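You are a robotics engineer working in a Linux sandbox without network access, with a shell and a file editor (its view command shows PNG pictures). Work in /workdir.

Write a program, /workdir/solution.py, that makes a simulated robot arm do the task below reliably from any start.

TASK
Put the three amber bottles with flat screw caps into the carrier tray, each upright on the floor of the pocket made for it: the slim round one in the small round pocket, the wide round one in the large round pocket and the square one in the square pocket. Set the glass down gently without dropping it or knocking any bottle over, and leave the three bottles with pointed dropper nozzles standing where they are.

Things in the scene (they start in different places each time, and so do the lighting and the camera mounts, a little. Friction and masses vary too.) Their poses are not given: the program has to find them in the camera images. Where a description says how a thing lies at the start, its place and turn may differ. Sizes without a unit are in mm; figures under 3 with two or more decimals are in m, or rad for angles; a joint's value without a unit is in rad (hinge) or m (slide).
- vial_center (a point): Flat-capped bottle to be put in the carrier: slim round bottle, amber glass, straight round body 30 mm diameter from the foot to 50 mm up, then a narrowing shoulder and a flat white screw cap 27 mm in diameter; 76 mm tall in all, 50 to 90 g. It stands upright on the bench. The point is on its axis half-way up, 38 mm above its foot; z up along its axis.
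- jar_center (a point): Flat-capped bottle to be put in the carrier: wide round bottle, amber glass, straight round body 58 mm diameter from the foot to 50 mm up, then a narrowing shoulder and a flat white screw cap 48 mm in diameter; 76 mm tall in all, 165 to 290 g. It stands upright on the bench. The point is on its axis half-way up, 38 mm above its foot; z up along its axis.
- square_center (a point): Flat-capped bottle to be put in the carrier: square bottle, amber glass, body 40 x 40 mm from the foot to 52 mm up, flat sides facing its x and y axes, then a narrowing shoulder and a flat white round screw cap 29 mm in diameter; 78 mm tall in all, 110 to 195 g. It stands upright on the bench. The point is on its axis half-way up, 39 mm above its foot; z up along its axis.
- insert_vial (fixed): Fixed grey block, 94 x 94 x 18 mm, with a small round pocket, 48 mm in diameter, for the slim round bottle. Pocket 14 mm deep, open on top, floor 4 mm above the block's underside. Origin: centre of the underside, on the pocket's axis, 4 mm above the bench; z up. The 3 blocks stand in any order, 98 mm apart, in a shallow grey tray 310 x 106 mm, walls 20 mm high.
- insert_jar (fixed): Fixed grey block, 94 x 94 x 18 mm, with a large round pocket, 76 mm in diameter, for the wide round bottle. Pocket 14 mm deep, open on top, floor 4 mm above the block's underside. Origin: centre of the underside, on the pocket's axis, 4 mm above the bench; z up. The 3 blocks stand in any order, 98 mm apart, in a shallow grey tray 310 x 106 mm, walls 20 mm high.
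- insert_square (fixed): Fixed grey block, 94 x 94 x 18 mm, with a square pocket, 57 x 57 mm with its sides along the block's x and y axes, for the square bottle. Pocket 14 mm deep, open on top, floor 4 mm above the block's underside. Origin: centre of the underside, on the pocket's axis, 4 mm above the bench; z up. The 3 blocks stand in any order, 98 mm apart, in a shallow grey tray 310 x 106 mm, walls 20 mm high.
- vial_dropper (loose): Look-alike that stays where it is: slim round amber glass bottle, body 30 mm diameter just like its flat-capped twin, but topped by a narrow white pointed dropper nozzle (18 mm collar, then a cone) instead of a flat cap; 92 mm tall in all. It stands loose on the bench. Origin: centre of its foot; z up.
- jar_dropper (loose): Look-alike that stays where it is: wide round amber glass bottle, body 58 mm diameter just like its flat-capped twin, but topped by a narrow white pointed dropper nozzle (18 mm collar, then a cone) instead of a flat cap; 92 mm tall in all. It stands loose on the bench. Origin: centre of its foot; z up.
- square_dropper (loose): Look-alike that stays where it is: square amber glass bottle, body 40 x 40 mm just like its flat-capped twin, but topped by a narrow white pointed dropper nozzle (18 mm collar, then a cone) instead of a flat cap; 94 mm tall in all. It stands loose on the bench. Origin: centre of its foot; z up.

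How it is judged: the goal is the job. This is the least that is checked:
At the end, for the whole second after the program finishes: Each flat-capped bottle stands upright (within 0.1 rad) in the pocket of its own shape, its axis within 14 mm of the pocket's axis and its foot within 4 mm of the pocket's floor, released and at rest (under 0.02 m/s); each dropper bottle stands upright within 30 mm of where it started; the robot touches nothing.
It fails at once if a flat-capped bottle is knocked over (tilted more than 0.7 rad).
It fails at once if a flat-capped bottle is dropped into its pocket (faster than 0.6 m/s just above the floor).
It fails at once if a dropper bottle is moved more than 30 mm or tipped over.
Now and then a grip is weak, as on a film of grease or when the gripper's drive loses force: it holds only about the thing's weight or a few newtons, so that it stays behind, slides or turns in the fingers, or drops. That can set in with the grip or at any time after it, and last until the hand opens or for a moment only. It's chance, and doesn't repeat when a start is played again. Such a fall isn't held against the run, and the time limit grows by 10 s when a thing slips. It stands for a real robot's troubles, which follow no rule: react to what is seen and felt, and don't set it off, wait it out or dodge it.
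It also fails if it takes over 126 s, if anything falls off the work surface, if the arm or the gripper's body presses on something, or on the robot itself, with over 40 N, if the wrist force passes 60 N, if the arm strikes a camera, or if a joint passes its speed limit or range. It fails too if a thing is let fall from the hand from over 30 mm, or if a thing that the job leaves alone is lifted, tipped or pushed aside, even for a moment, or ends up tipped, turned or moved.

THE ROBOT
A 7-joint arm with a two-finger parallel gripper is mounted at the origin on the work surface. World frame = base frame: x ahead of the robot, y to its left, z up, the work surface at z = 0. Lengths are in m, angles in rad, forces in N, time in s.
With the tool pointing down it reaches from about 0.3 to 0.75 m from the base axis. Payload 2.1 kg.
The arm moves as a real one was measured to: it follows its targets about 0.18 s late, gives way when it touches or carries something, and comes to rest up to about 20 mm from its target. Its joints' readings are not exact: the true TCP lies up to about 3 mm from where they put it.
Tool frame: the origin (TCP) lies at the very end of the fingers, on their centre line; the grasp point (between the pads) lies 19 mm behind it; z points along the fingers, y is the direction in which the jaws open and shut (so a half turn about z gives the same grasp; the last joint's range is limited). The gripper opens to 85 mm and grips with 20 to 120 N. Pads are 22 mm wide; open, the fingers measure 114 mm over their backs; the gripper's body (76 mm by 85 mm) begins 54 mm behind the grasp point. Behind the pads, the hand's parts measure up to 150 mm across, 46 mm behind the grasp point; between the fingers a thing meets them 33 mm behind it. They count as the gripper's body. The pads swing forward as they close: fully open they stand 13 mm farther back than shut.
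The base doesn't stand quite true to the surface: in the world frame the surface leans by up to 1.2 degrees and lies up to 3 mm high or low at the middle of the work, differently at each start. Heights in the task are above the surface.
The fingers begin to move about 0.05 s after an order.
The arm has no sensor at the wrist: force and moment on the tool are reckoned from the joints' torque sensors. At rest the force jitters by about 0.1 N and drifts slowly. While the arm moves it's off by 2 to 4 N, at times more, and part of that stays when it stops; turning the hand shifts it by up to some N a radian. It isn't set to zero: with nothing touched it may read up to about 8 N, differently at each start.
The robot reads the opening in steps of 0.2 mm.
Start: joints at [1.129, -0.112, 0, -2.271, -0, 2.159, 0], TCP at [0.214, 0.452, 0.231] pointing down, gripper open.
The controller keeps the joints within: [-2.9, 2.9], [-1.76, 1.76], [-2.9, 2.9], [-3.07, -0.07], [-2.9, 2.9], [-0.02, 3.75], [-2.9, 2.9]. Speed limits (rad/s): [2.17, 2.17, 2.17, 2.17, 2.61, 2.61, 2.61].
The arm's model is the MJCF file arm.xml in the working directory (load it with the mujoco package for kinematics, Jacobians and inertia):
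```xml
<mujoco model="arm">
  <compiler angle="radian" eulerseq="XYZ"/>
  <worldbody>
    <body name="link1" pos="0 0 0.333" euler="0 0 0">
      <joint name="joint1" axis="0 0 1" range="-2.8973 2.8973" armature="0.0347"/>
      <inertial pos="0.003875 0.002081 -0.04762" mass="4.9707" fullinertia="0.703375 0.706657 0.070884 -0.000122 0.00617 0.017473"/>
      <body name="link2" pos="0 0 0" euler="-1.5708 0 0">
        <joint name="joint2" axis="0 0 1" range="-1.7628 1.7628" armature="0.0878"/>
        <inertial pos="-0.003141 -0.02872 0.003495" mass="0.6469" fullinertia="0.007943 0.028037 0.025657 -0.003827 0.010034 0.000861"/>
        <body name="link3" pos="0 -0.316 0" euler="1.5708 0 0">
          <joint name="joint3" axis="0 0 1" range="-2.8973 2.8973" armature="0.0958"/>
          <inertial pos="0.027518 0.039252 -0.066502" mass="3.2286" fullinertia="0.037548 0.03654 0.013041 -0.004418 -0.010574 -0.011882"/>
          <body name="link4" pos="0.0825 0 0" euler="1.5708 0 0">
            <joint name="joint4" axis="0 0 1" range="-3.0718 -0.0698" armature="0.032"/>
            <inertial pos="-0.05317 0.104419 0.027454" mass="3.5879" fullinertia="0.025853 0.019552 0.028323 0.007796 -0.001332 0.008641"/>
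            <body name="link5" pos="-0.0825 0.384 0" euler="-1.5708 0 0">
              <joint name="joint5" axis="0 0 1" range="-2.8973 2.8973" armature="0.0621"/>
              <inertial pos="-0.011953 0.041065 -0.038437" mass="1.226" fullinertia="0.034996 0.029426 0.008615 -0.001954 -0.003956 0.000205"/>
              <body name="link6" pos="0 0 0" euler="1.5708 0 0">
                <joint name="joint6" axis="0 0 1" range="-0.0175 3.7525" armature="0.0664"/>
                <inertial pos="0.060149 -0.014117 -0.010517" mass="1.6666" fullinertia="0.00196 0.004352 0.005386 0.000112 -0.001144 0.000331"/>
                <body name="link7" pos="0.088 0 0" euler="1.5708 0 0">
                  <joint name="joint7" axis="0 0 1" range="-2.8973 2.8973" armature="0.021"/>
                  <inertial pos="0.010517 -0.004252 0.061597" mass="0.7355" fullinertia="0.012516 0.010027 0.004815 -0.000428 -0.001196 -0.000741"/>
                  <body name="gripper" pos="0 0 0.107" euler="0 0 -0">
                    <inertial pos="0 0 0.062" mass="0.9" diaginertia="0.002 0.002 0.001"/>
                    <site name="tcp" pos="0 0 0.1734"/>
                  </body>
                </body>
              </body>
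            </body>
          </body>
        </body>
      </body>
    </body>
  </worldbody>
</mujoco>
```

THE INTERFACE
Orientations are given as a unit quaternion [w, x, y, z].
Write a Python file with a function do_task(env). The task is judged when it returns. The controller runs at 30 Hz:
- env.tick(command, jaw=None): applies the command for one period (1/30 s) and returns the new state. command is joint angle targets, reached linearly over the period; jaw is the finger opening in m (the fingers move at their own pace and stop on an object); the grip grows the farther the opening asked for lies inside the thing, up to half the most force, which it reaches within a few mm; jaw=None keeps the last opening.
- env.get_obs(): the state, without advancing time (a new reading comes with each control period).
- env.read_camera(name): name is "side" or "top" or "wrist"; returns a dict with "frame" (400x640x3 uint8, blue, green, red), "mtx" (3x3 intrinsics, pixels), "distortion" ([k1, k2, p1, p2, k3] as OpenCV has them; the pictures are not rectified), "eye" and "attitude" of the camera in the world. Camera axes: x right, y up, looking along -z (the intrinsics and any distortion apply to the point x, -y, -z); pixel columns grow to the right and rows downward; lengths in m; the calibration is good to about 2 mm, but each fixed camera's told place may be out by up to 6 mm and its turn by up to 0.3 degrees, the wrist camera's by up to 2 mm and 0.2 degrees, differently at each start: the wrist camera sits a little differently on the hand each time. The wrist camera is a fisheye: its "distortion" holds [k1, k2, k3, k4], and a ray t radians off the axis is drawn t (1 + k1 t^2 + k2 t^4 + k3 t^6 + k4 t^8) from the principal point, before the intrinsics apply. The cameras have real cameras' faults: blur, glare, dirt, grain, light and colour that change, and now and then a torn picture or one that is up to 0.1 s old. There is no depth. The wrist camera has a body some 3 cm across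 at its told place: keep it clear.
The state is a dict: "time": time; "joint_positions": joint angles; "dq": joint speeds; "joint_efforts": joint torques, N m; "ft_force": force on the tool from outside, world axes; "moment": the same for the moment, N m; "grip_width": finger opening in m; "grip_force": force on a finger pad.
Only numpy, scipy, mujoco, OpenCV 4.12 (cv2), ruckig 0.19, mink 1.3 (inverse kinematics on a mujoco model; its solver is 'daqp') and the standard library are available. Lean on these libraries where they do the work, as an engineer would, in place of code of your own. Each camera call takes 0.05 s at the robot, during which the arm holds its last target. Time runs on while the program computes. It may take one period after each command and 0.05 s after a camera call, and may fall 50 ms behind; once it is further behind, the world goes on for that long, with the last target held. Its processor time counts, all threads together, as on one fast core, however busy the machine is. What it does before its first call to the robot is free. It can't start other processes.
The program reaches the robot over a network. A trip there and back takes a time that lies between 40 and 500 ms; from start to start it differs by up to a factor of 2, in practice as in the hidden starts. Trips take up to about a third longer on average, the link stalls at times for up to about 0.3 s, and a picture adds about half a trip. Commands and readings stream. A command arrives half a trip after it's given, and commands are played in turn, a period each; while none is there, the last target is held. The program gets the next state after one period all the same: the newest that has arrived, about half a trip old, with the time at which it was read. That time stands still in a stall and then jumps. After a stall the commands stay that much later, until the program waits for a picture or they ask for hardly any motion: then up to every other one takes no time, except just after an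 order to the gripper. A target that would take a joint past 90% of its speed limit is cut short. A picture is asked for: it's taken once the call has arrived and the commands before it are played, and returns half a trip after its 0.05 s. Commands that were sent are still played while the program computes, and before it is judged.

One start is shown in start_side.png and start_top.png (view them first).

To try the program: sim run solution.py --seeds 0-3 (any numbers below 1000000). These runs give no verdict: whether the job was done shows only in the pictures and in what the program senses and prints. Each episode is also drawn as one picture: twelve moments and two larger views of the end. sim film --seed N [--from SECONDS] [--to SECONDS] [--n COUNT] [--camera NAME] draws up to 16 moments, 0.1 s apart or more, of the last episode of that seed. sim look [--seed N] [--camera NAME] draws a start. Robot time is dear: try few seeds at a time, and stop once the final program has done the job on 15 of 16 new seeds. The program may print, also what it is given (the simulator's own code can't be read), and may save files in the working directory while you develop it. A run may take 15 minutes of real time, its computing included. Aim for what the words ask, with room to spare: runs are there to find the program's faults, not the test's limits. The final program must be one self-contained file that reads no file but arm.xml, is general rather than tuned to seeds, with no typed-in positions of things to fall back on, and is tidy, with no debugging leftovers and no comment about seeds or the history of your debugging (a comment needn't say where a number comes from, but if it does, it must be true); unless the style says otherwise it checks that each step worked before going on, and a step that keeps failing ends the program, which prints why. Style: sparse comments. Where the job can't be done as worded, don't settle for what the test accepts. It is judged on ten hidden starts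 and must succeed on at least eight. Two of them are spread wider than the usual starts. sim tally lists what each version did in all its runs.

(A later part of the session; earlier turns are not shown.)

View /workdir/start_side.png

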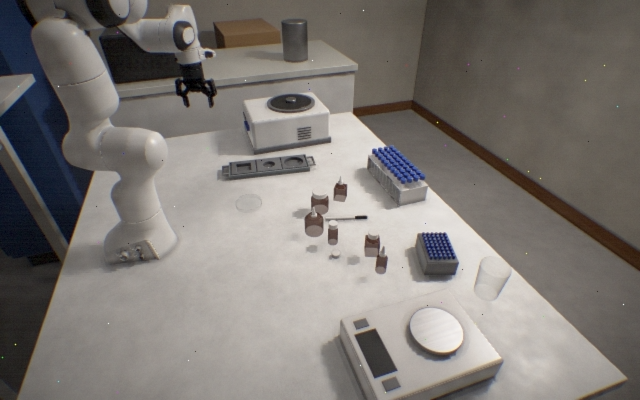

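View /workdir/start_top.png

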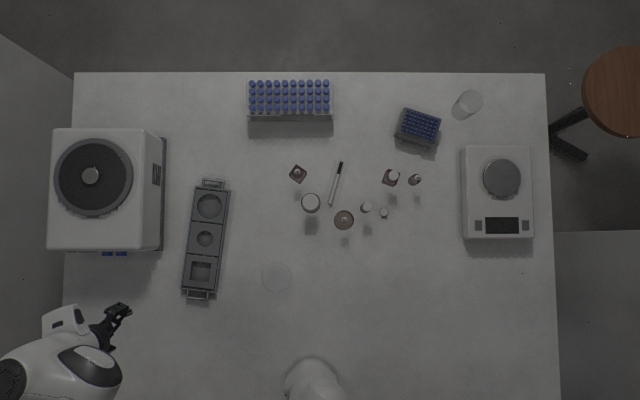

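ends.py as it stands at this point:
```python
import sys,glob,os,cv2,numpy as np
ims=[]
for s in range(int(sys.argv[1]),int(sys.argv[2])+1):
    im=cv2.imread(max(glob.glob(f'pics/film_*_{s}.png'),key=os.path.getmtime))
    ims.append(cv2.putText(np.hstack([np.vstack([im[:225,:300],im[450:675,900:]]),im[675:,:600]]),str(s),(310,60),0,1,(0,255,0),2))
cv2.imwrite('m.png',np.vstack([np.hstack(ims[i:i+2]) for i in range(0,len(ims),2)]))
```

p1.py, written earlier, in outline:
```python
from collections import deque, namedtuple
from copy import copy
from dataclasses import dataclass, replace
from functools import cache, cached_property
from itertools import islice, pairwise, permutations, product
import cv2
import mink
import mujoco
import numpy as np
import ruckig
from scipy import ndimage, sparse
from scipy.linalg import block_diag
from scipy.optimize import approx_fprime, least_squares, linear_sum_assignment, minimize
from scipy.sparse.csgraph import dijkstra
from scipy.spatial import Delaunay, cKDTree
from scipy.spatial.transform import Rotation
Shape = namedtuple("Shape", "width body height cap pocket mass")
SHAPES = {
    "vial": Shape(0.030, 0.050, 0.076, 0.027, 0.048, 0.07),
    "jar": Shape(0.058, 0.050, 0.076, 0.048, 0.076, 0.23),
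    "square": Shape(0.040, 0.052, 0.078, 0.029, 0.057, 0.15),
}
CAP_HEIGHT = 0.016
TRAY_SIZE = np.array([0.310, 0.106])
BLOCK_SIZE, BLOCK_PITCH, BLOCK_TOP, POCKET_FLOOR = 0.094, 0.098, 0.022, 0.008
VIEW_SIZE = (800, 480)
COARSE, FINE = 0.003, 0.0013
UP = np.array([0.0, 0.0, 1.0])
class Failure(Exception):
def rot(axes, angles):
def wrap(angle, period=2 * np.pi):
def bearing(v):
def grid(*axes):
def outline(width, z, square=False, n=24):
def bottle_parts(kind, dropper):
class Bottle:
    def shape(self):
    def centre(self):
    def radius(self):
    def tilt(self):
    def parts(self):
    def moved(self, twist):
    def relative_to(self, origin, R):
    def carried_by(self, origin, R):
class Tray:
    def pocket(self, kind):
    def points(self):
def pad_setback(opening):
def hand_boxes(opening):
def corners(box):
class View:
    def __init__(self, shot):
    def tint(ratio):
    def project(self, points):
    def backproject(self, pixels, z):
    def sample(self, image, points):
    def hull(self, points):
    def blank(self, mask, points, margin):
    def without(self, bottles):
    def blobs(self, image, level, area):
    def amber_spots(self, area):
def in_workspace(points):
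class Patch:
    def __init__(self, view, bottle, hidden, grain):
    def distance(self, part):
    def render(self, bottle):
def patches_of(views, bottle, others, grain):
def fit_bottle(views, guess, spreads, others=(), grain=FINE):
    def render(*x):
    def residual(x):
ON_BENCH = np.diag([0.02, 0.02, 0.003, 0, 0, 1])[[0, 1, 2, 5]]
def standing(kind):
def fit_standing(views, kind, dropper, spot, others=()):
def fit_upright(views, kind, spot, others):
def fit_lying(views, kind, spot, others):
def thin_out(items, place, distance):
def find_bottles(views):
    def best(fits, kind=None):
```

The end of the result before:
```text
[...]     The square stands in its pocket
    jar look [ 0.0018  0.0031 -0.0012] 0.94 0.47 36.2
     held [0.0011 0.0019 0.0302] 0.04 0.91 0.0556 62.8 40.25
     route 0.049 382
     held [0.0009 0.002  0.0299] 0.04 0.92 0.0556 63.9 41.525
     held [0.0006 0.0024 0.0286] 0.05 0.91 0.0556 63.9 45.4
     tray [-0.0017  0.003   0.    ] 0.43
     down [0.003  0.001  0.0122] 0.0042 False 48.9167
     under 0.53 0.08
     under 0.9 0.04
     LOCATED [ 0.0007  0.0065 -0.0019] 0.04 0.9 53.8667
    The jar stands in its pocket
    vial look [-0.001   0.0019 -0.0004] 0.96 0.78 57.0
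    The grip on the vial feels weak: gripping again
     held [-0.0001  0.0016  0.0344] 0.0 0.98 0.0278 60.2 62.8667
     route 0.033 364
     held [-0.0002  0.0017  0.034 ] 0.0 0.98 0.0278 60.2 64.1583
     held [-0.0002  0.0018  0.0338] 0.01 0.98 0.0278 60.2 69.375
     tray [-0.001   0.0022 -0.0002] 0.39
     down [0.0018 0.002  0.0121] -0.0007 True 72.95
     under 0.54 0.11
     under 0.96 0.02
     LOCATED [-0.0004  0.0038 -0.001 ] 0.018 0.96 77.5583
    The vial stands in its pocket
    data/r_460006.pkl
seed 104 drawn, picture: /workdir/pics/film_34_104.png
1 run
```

```bash
cd /workdir; sim run solution.py --seeds 200-205 | grep -v 'drawn\|printed'; python ends.py 200 205; sim tally | tail -1
```

View /workdir/m.png

```text
seed 200: ran (74.18 s, 4.03 s of it while the program computed)
  peaks (forces smoothed over 0.04 s; joint_speed as a share of its limit): {'wrist_N': 7.75, 'joint_speed': 0.61}
    The vial stands in its pocket
    The jar stands in its pocket
    The square stands in its pocket
seed 201: ran (76.23 s, 5.33 s of it while the program computed)
  peaks (forces smoothed over 0.04 s; joint_speed as a share of its limit): {'wrist_N': 7.9, 'joint_speed': 0.5}
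    The jar stands in its pocket
    The square stands in its pocket
    The vial stands in its pocket
seed 202: ran (83.33 s, 5.35 s of it while the program computed)
  peaks (forces smoothed over 0.04 s; joint_speed as a share of its limit): {'wrist_N': 9.1, 'joint_speed': 0.5}
    The square stands in its pocket
    The vial stands in its pocket
    The jar stands in its pocket
seed 203: ran (82.48 s, 3.37 s of it while the program computed)
  peaks (forces smoothed over 0.04 s; joint_speed as a share of its limit): {'wrist_N': 8.96, 'joint_speed': 0.56}
    The vial stands in its pocket
    The square stands in its pocket
    The jar stands in its pocket
seed 204: ran (84.65 s, 2.9 s of it while the program computed)
  peaks (forces smoothed over 0.04 s; joint_speed as a share of its limit): {'wrist_N': 8.03, 'joint_speed': 0.52}
    The square stands in its pocket
    The grip on the vial feels weak: gripping again
    No firm grip on the vial
    The vial stands in its pocket
    The jar stands in its pocket
seed 205: ran (74.19 s, 3.43 s of it while the program computed)
  peaks (forces smoothed over 0.04 s; joint_speed as a share of its limit): {'wrist_N': 8.58, 'joint_speed': 0.42}
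    The jar stands in its pocket
    The vial stands in its pocket
    The square stands in its pocket
6 run
version 17, solution.py as it stands: 6 runs, on seeds 200-205; peak wrist force 9 N, highest fall 0 mm, largest shift of a thing to be left alone 0 mm
```

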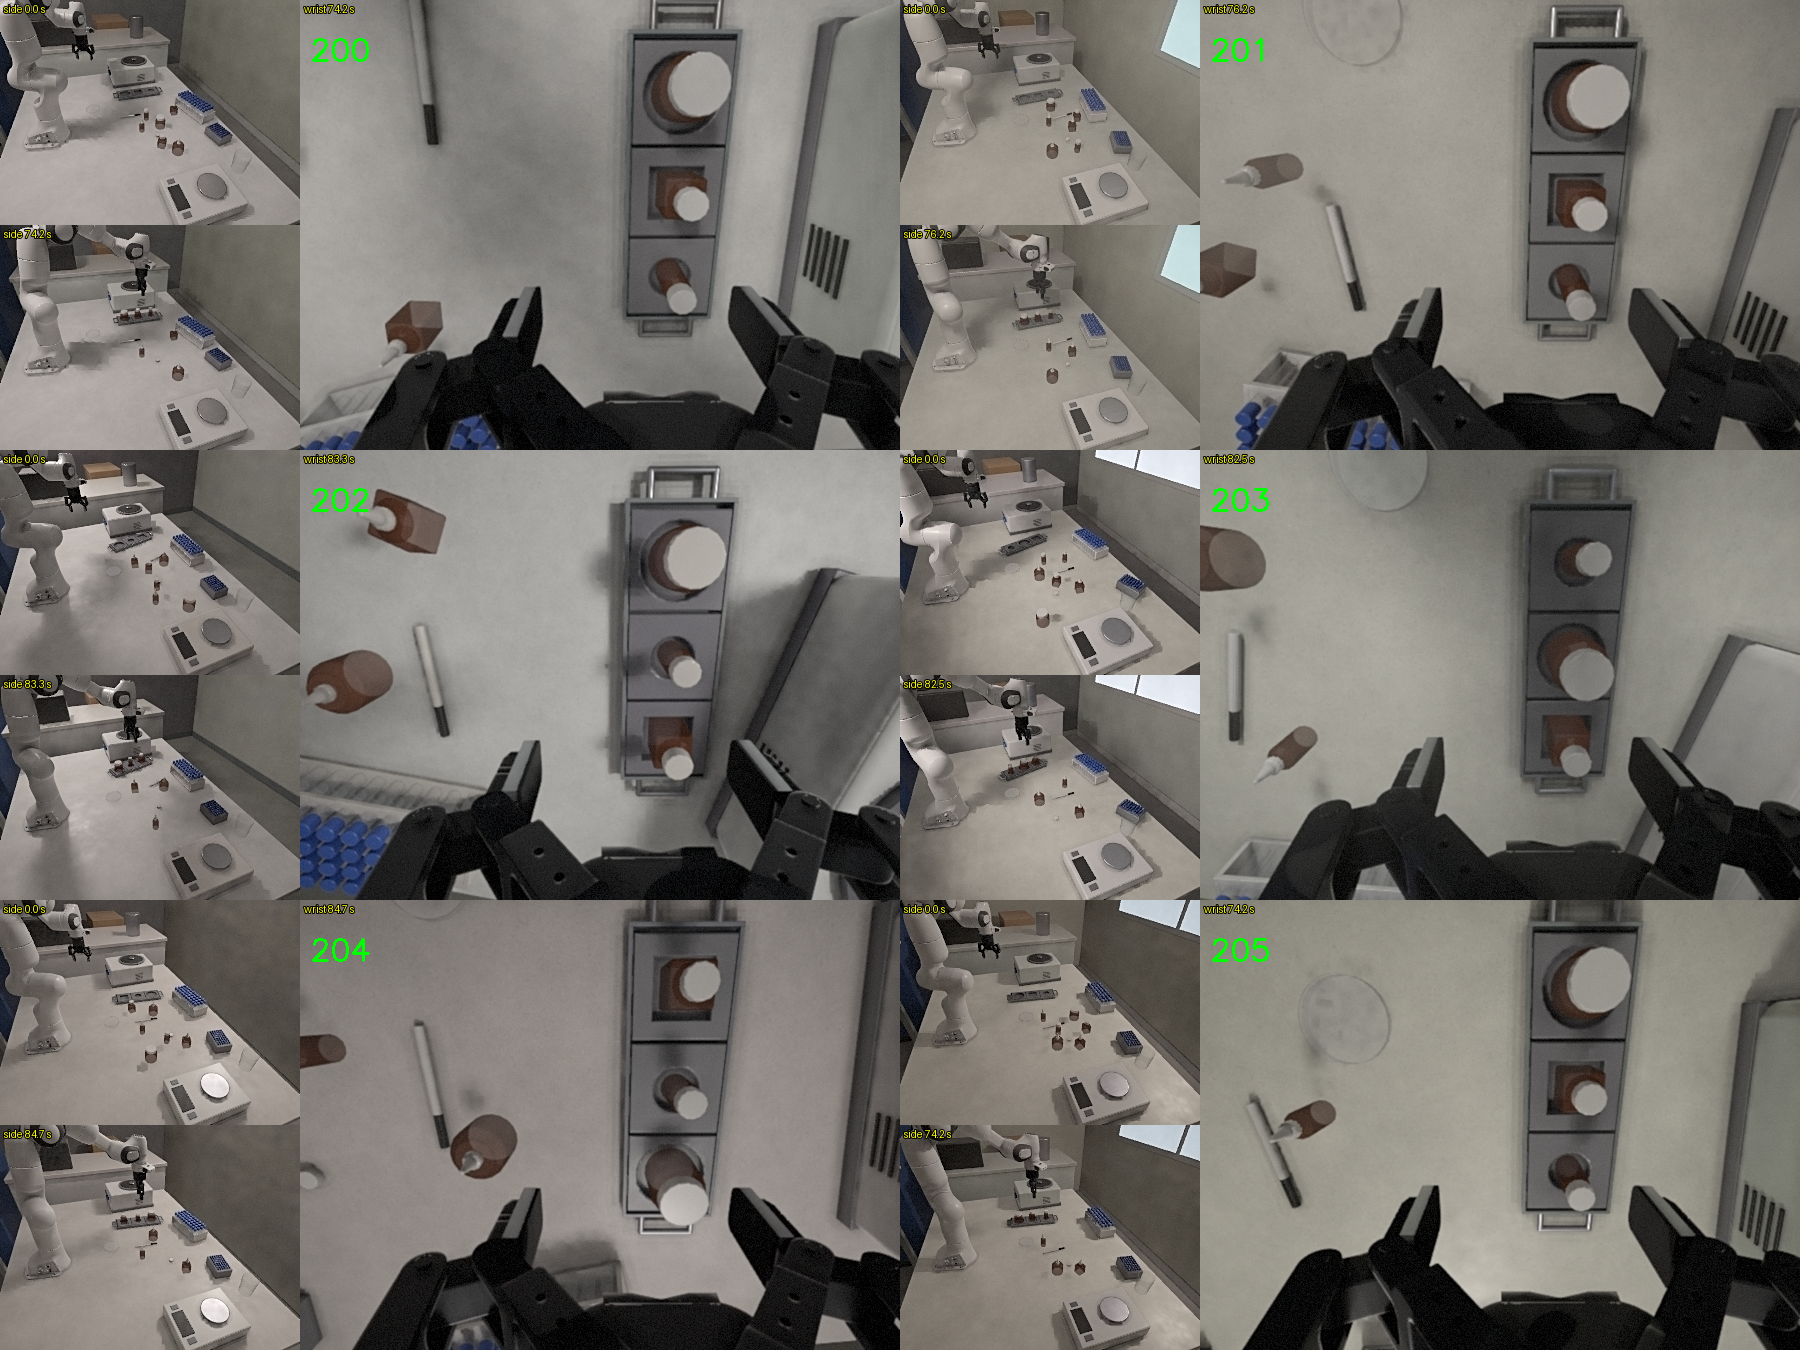

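```bash
cd /workdir; sim run solution.py --seeds 206-211 | grep -v 'drawn\|printed'; python ends.py 206 211; sim tally | tail -1
```

View /workdir/m.png

```text
seed 206: ran (77.33 s, 3.82 s of it while the program computed)
  peaks (forces smoothed over 0.04 s; joint_speed as a share of its limit): {'wrist_N': 10.03, 'joint_speed': 0.52}
    The grip on the vial feels weak: gripping again
    The vial stands in its pocket
    The square stands in its pocket
    The jar stands in its pocket
seed 207: ran (76.06 s, 4.51 s of it while the program computed)
  peaks (forces smoothed over 0.04 s; joint_speed as a share of its limit): {'wrist_N': 8.68, 'joint_speed': 0.61}
    The square stands in its pocket
    The jar stands in its pocket
    The vial stands in its pocket
seed 208: ran (77.72 s, 3.92 s of it while the program computed)
  peaks (forces smoothed over 0.04 s; joint_speed as a share of its limit): {'wrist_N': 8.64, 'joint_speed': 0.59}
    The square stands in its pocket
    The jar stands in its pocket
    The vial stands in its pocket
seed 209: ran (82.49 s, 4.03 s of it while the program computed)
  peaks (forces smoothed over 0.04 s; joint_speed as a share of its limit): {'wrist_N': 8.41, 'joint_speed': 0.52}
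    The vial stands in its pocket
    The jar stands in its pocket
    The square stands in its pocket
seed 210: ran (78.43 s, 2.48 s of it while the program computed)
  peaks (forces smoothed over 0.04 s; joint_speed as a share of its limit): {'wrist_N': 8.49, 'joint_speed': 0.57}
    The jar stands in its pocket
    The square stands in its pocket
    The grip on the vial feels weak: gripping again
    The vial stands in its pocket
seed 211: ran (78.87 s, 3.62 s of it while the program computed)
  peaks (forces smoothed over 0.04 s; joint_speed as a share of its limit): {'wrist_N': 10.89, 'joint_speed': 0.52}
    The vial stands in its pocket
    The grip on the jar feels weak: gripping again
    The jar stands in its pocket
    The square stands in its pocket
6 run
version 17, solution.py as it stands: 12 runs, on seeds 200-211; peak wrist force 11 N, highest fall 0 mm, largest shift of a thing to be left alone 0 mm
```

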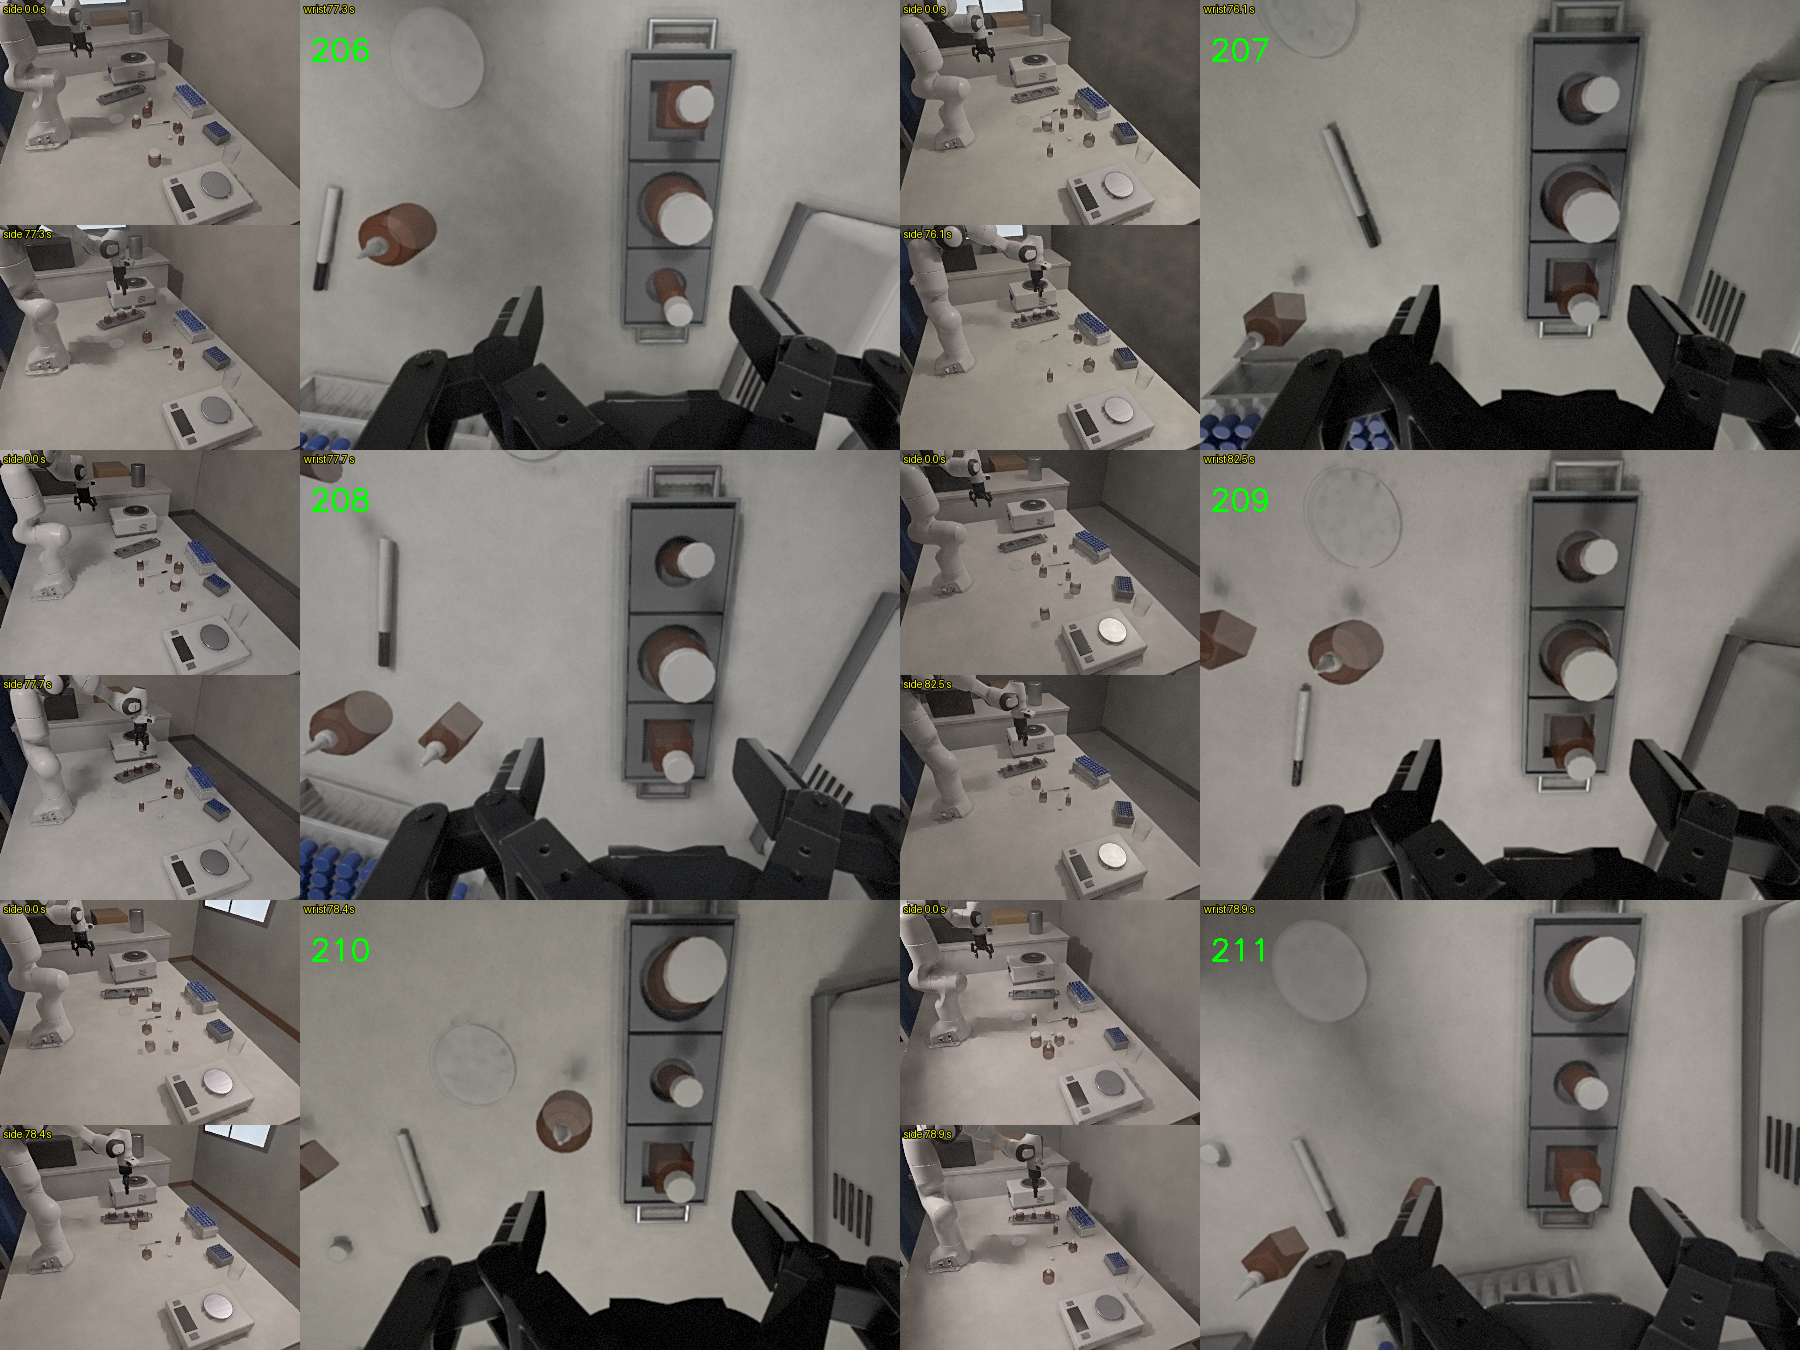

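```bash
cd /workdir; sim run solution.py --seeds 212-215 | grep -v 'drawn\|printed'; python ends.py 212 215; sim tally; grep -n '#\|seed\|open(\|pickle' solution.py
```

View /workdir/m.png

```text
seed 212: ran (20.3 s, 2.92 s of it while the program computed)
  peaks (forces smoothed over 0.04 s; joint_speed as a share of its limit): {'wrist_N': 1.82, 'joint_speed': 0.42}
    Stopped: the tray was not found
seed 213: ran (74.07 s, 3.48 s of it while the program computed)
  peaks (forces smoothed over 0.04 s; joint_speed as a share of its limit): {'wrist_N': 6.66, 'joint_speed': 0.57}
    The square stands in its pocket
    The vial stands in its pocket
    The jar stands in its pocket
seed 214: ran (82.21 s, 5.32 s of it while the program computed)
  peaks (forces smoothed over 0.04 s; joint_speed as a share of its limit): {'wrist_N': 8.41, 'joint_speed': 0.56}
    The jar stands in its pocket
    The grip on the vial feels weak: gripping again
    The vial stands in its pocket
    The square stands in its pocket
seed 215: ran (62.13 s, 8.43 s of it while the program computed)
  peaks (forces smoothed over 0.04 s; joint_speed as a share of its limit): {'wrist_N': 7.43, 'joint_speed': 0.59}
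    The jar stands in its pocket
    The square has fallen over: standing it up
    Stopped: the square has fallen over where it cannot be stood up
4 run
versions 1-5: 15 runs
version 6, dev_drop.py: 2 runs, on seeds 5-6; peak wrist force 8 N, highest fall 24 mm, largest shift of a thing to be left alone 0 mm
version 7, dev_slide.py: 1 runs, on seeds 7; peak wrist force 10 N, highest fall 23 mm, largest shift of a thing to be left alone 0 mm
version 8, dev_drop.py: 1 runs, on seeds 6; peak wrist force 8 N, highest fall 23 mm, largest shift of a thing to be left alone 0 mm
version 9, dev_lay.py: 2 runs, on seeds 0,7; peak wrist force 5 N, highest fall 3 mm, largest shift of a thing to be left alone 0 mm
version 10, dev_drop.py: 1 runs, on seeds 6; peak wrist force 8 N, highest fall 19 mm, largest shift of a thing to be left alone 0 mm
version 11, dev_lay.py: 2 runs, on seeds 0,7; peak wrist force 10 N, highest fall 40 mm, largest shift of a thing to be left alone 1 mm
version 12, dev_lay.py: 1 runs, on seeds 0; peak wrist force 10 N, highest fall 2 mm, largest shift of a thing to be left alone 0 mm
version 13, dev_drop.py: 1 runs, on seeds 5; peak wrist force 10 N, highest fall 18 mm, largest shift of a thing to be left alone 0 mm
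version 14, solution.py: 6 runs, on seeds 100-105; peak wrist force 10 N, highest fall 0 mm, largest shift of a thing to be left alone 0 mm
version 15, dev.py: 1 runs, on seeds 104; peak wrist force 2 N, highest fall 0 mm, largest shift of a thing to be left alone 0 mm
version 16, dev.py: 1 runs, on seeds 104; peak wrist force 7 N, highest fall 0 mm, largest shift of a thing to be left alone 0 mm
version 17, solution.py as it stands: 16 runs, on seeds 200-215; peak wrist force 11 N, highest fall 3 mm, largest shift of a thing to be left alone 0 mm
40:# Geometry
160:# Vision
483:# Motion
565:            # The link's delay varies, so compare with the nearest of the recent targets.
641:# The job
933:            # It has all but landed; lifting it by the edge of its cap could topple it.
```

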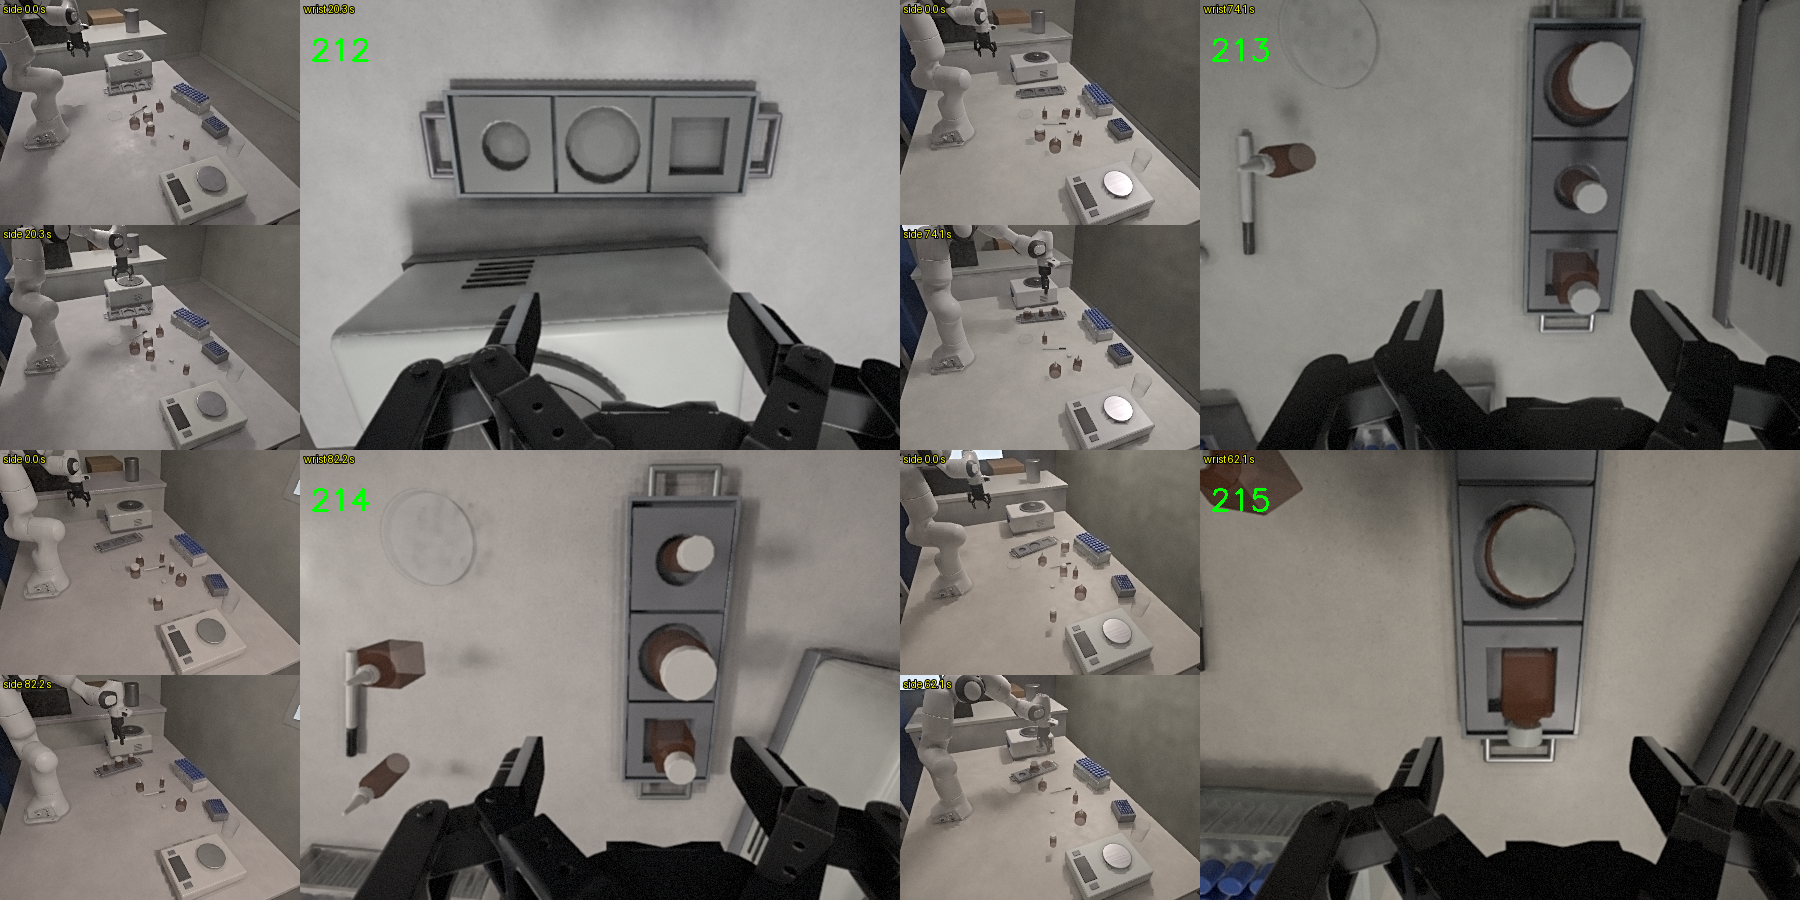

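```bash
cd /workdir; sim film --seed 215 --from 42 --to 58 --n 16 --camera wrist; cp $(ls -t pics/part*|head -1) m1.png; sim run dev.py --seeds 212; python - <<'E'
from p1 import *
import pickle,glob,os
P,L=pickle.load(open(max(glob.glob('data/r_*'),key=os.path.getmtime),'rb'))
print(spot_trays(View(P[1]))[:5])
cv2.imwrite('m.png',np.vstack([np.hstack([P[1]['frame'],P[4]['frame']]),np.hstack([P[7]['frame'],P[-1]['frame']])]))
E
```

View /workdir/m1.png

View /workdir/m.png

```text
picture: /workdir/pics/part_2_215.png
seed 212: ran (19.82 s, 2.52 s of it while the program computed)
  peaks (forces smoothed over 0.04 s; joint_speed as a share of its limit): {'wrist_N': 1.89, 'joint_speed': 0.4}
  printed:
    Tray(origin=array([0.53180921, 0.48491628, 0.00159442]), yaw=np.float64(-0.0078359739377645), order=('vial', 'square', 'jar'), match=np.float64(0.11968747549608544))
    Tray(origin=array([5.31806731e-01, 4.85373939e-01, 8.50104657e-05]), yaw=np.float64(-0.010642599494634428), order=('vial', 'square', 'jar'), match=np.float64(0.11557016608221353))
    Tray(origin=array([0.60061863, 0.43806437, 0.00145387]), yaw=np.float64(-0.0749196620555368), order=('jar', 'square', 'vial'), match=np.float64(0.08711180374832085))
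    Tray(origin=array([ 0.40651082,  0.34271753, -0.00529153]), yaw=np.float64(1.524152761149403), order=('jar', 'square', 'vial'), match=np.float64(0.21234572232359186))
    Stopped: the tray was not found
    data/r_428504.pkl
seed 212 drawn, picture: /workdir/pics/film_51_212.png
1 run
[Tray(origin=array([0.61 , 0.459, 0.   ]), yaw=np.float64(-0.10471975511965978), order=(), match=np.float32(0.55439377)), Tray(origin=array([0.517, 0.45 , 0.   ]), yaw=np.float64(0.3141592653589793), order=(), match=np.float32(0.5523802)), Tray(origin=array([0.406, 0.372, 0.   ]), yaw=np.float64(1.5009831567151235), order=(), match=np.float32(0.5337697)), Tray(origin=array([ 0.829, -0.165,  0.   ]), yaw=np.float64(-1.5707963267948966), order=(), match=np.float32(0.51330376)), Tray(origin=array([0.841, 0.009, 0.   ]), yaw=np.float64(-1.4311699866353502), order=(), match=np.float32(0.4631207))]
```

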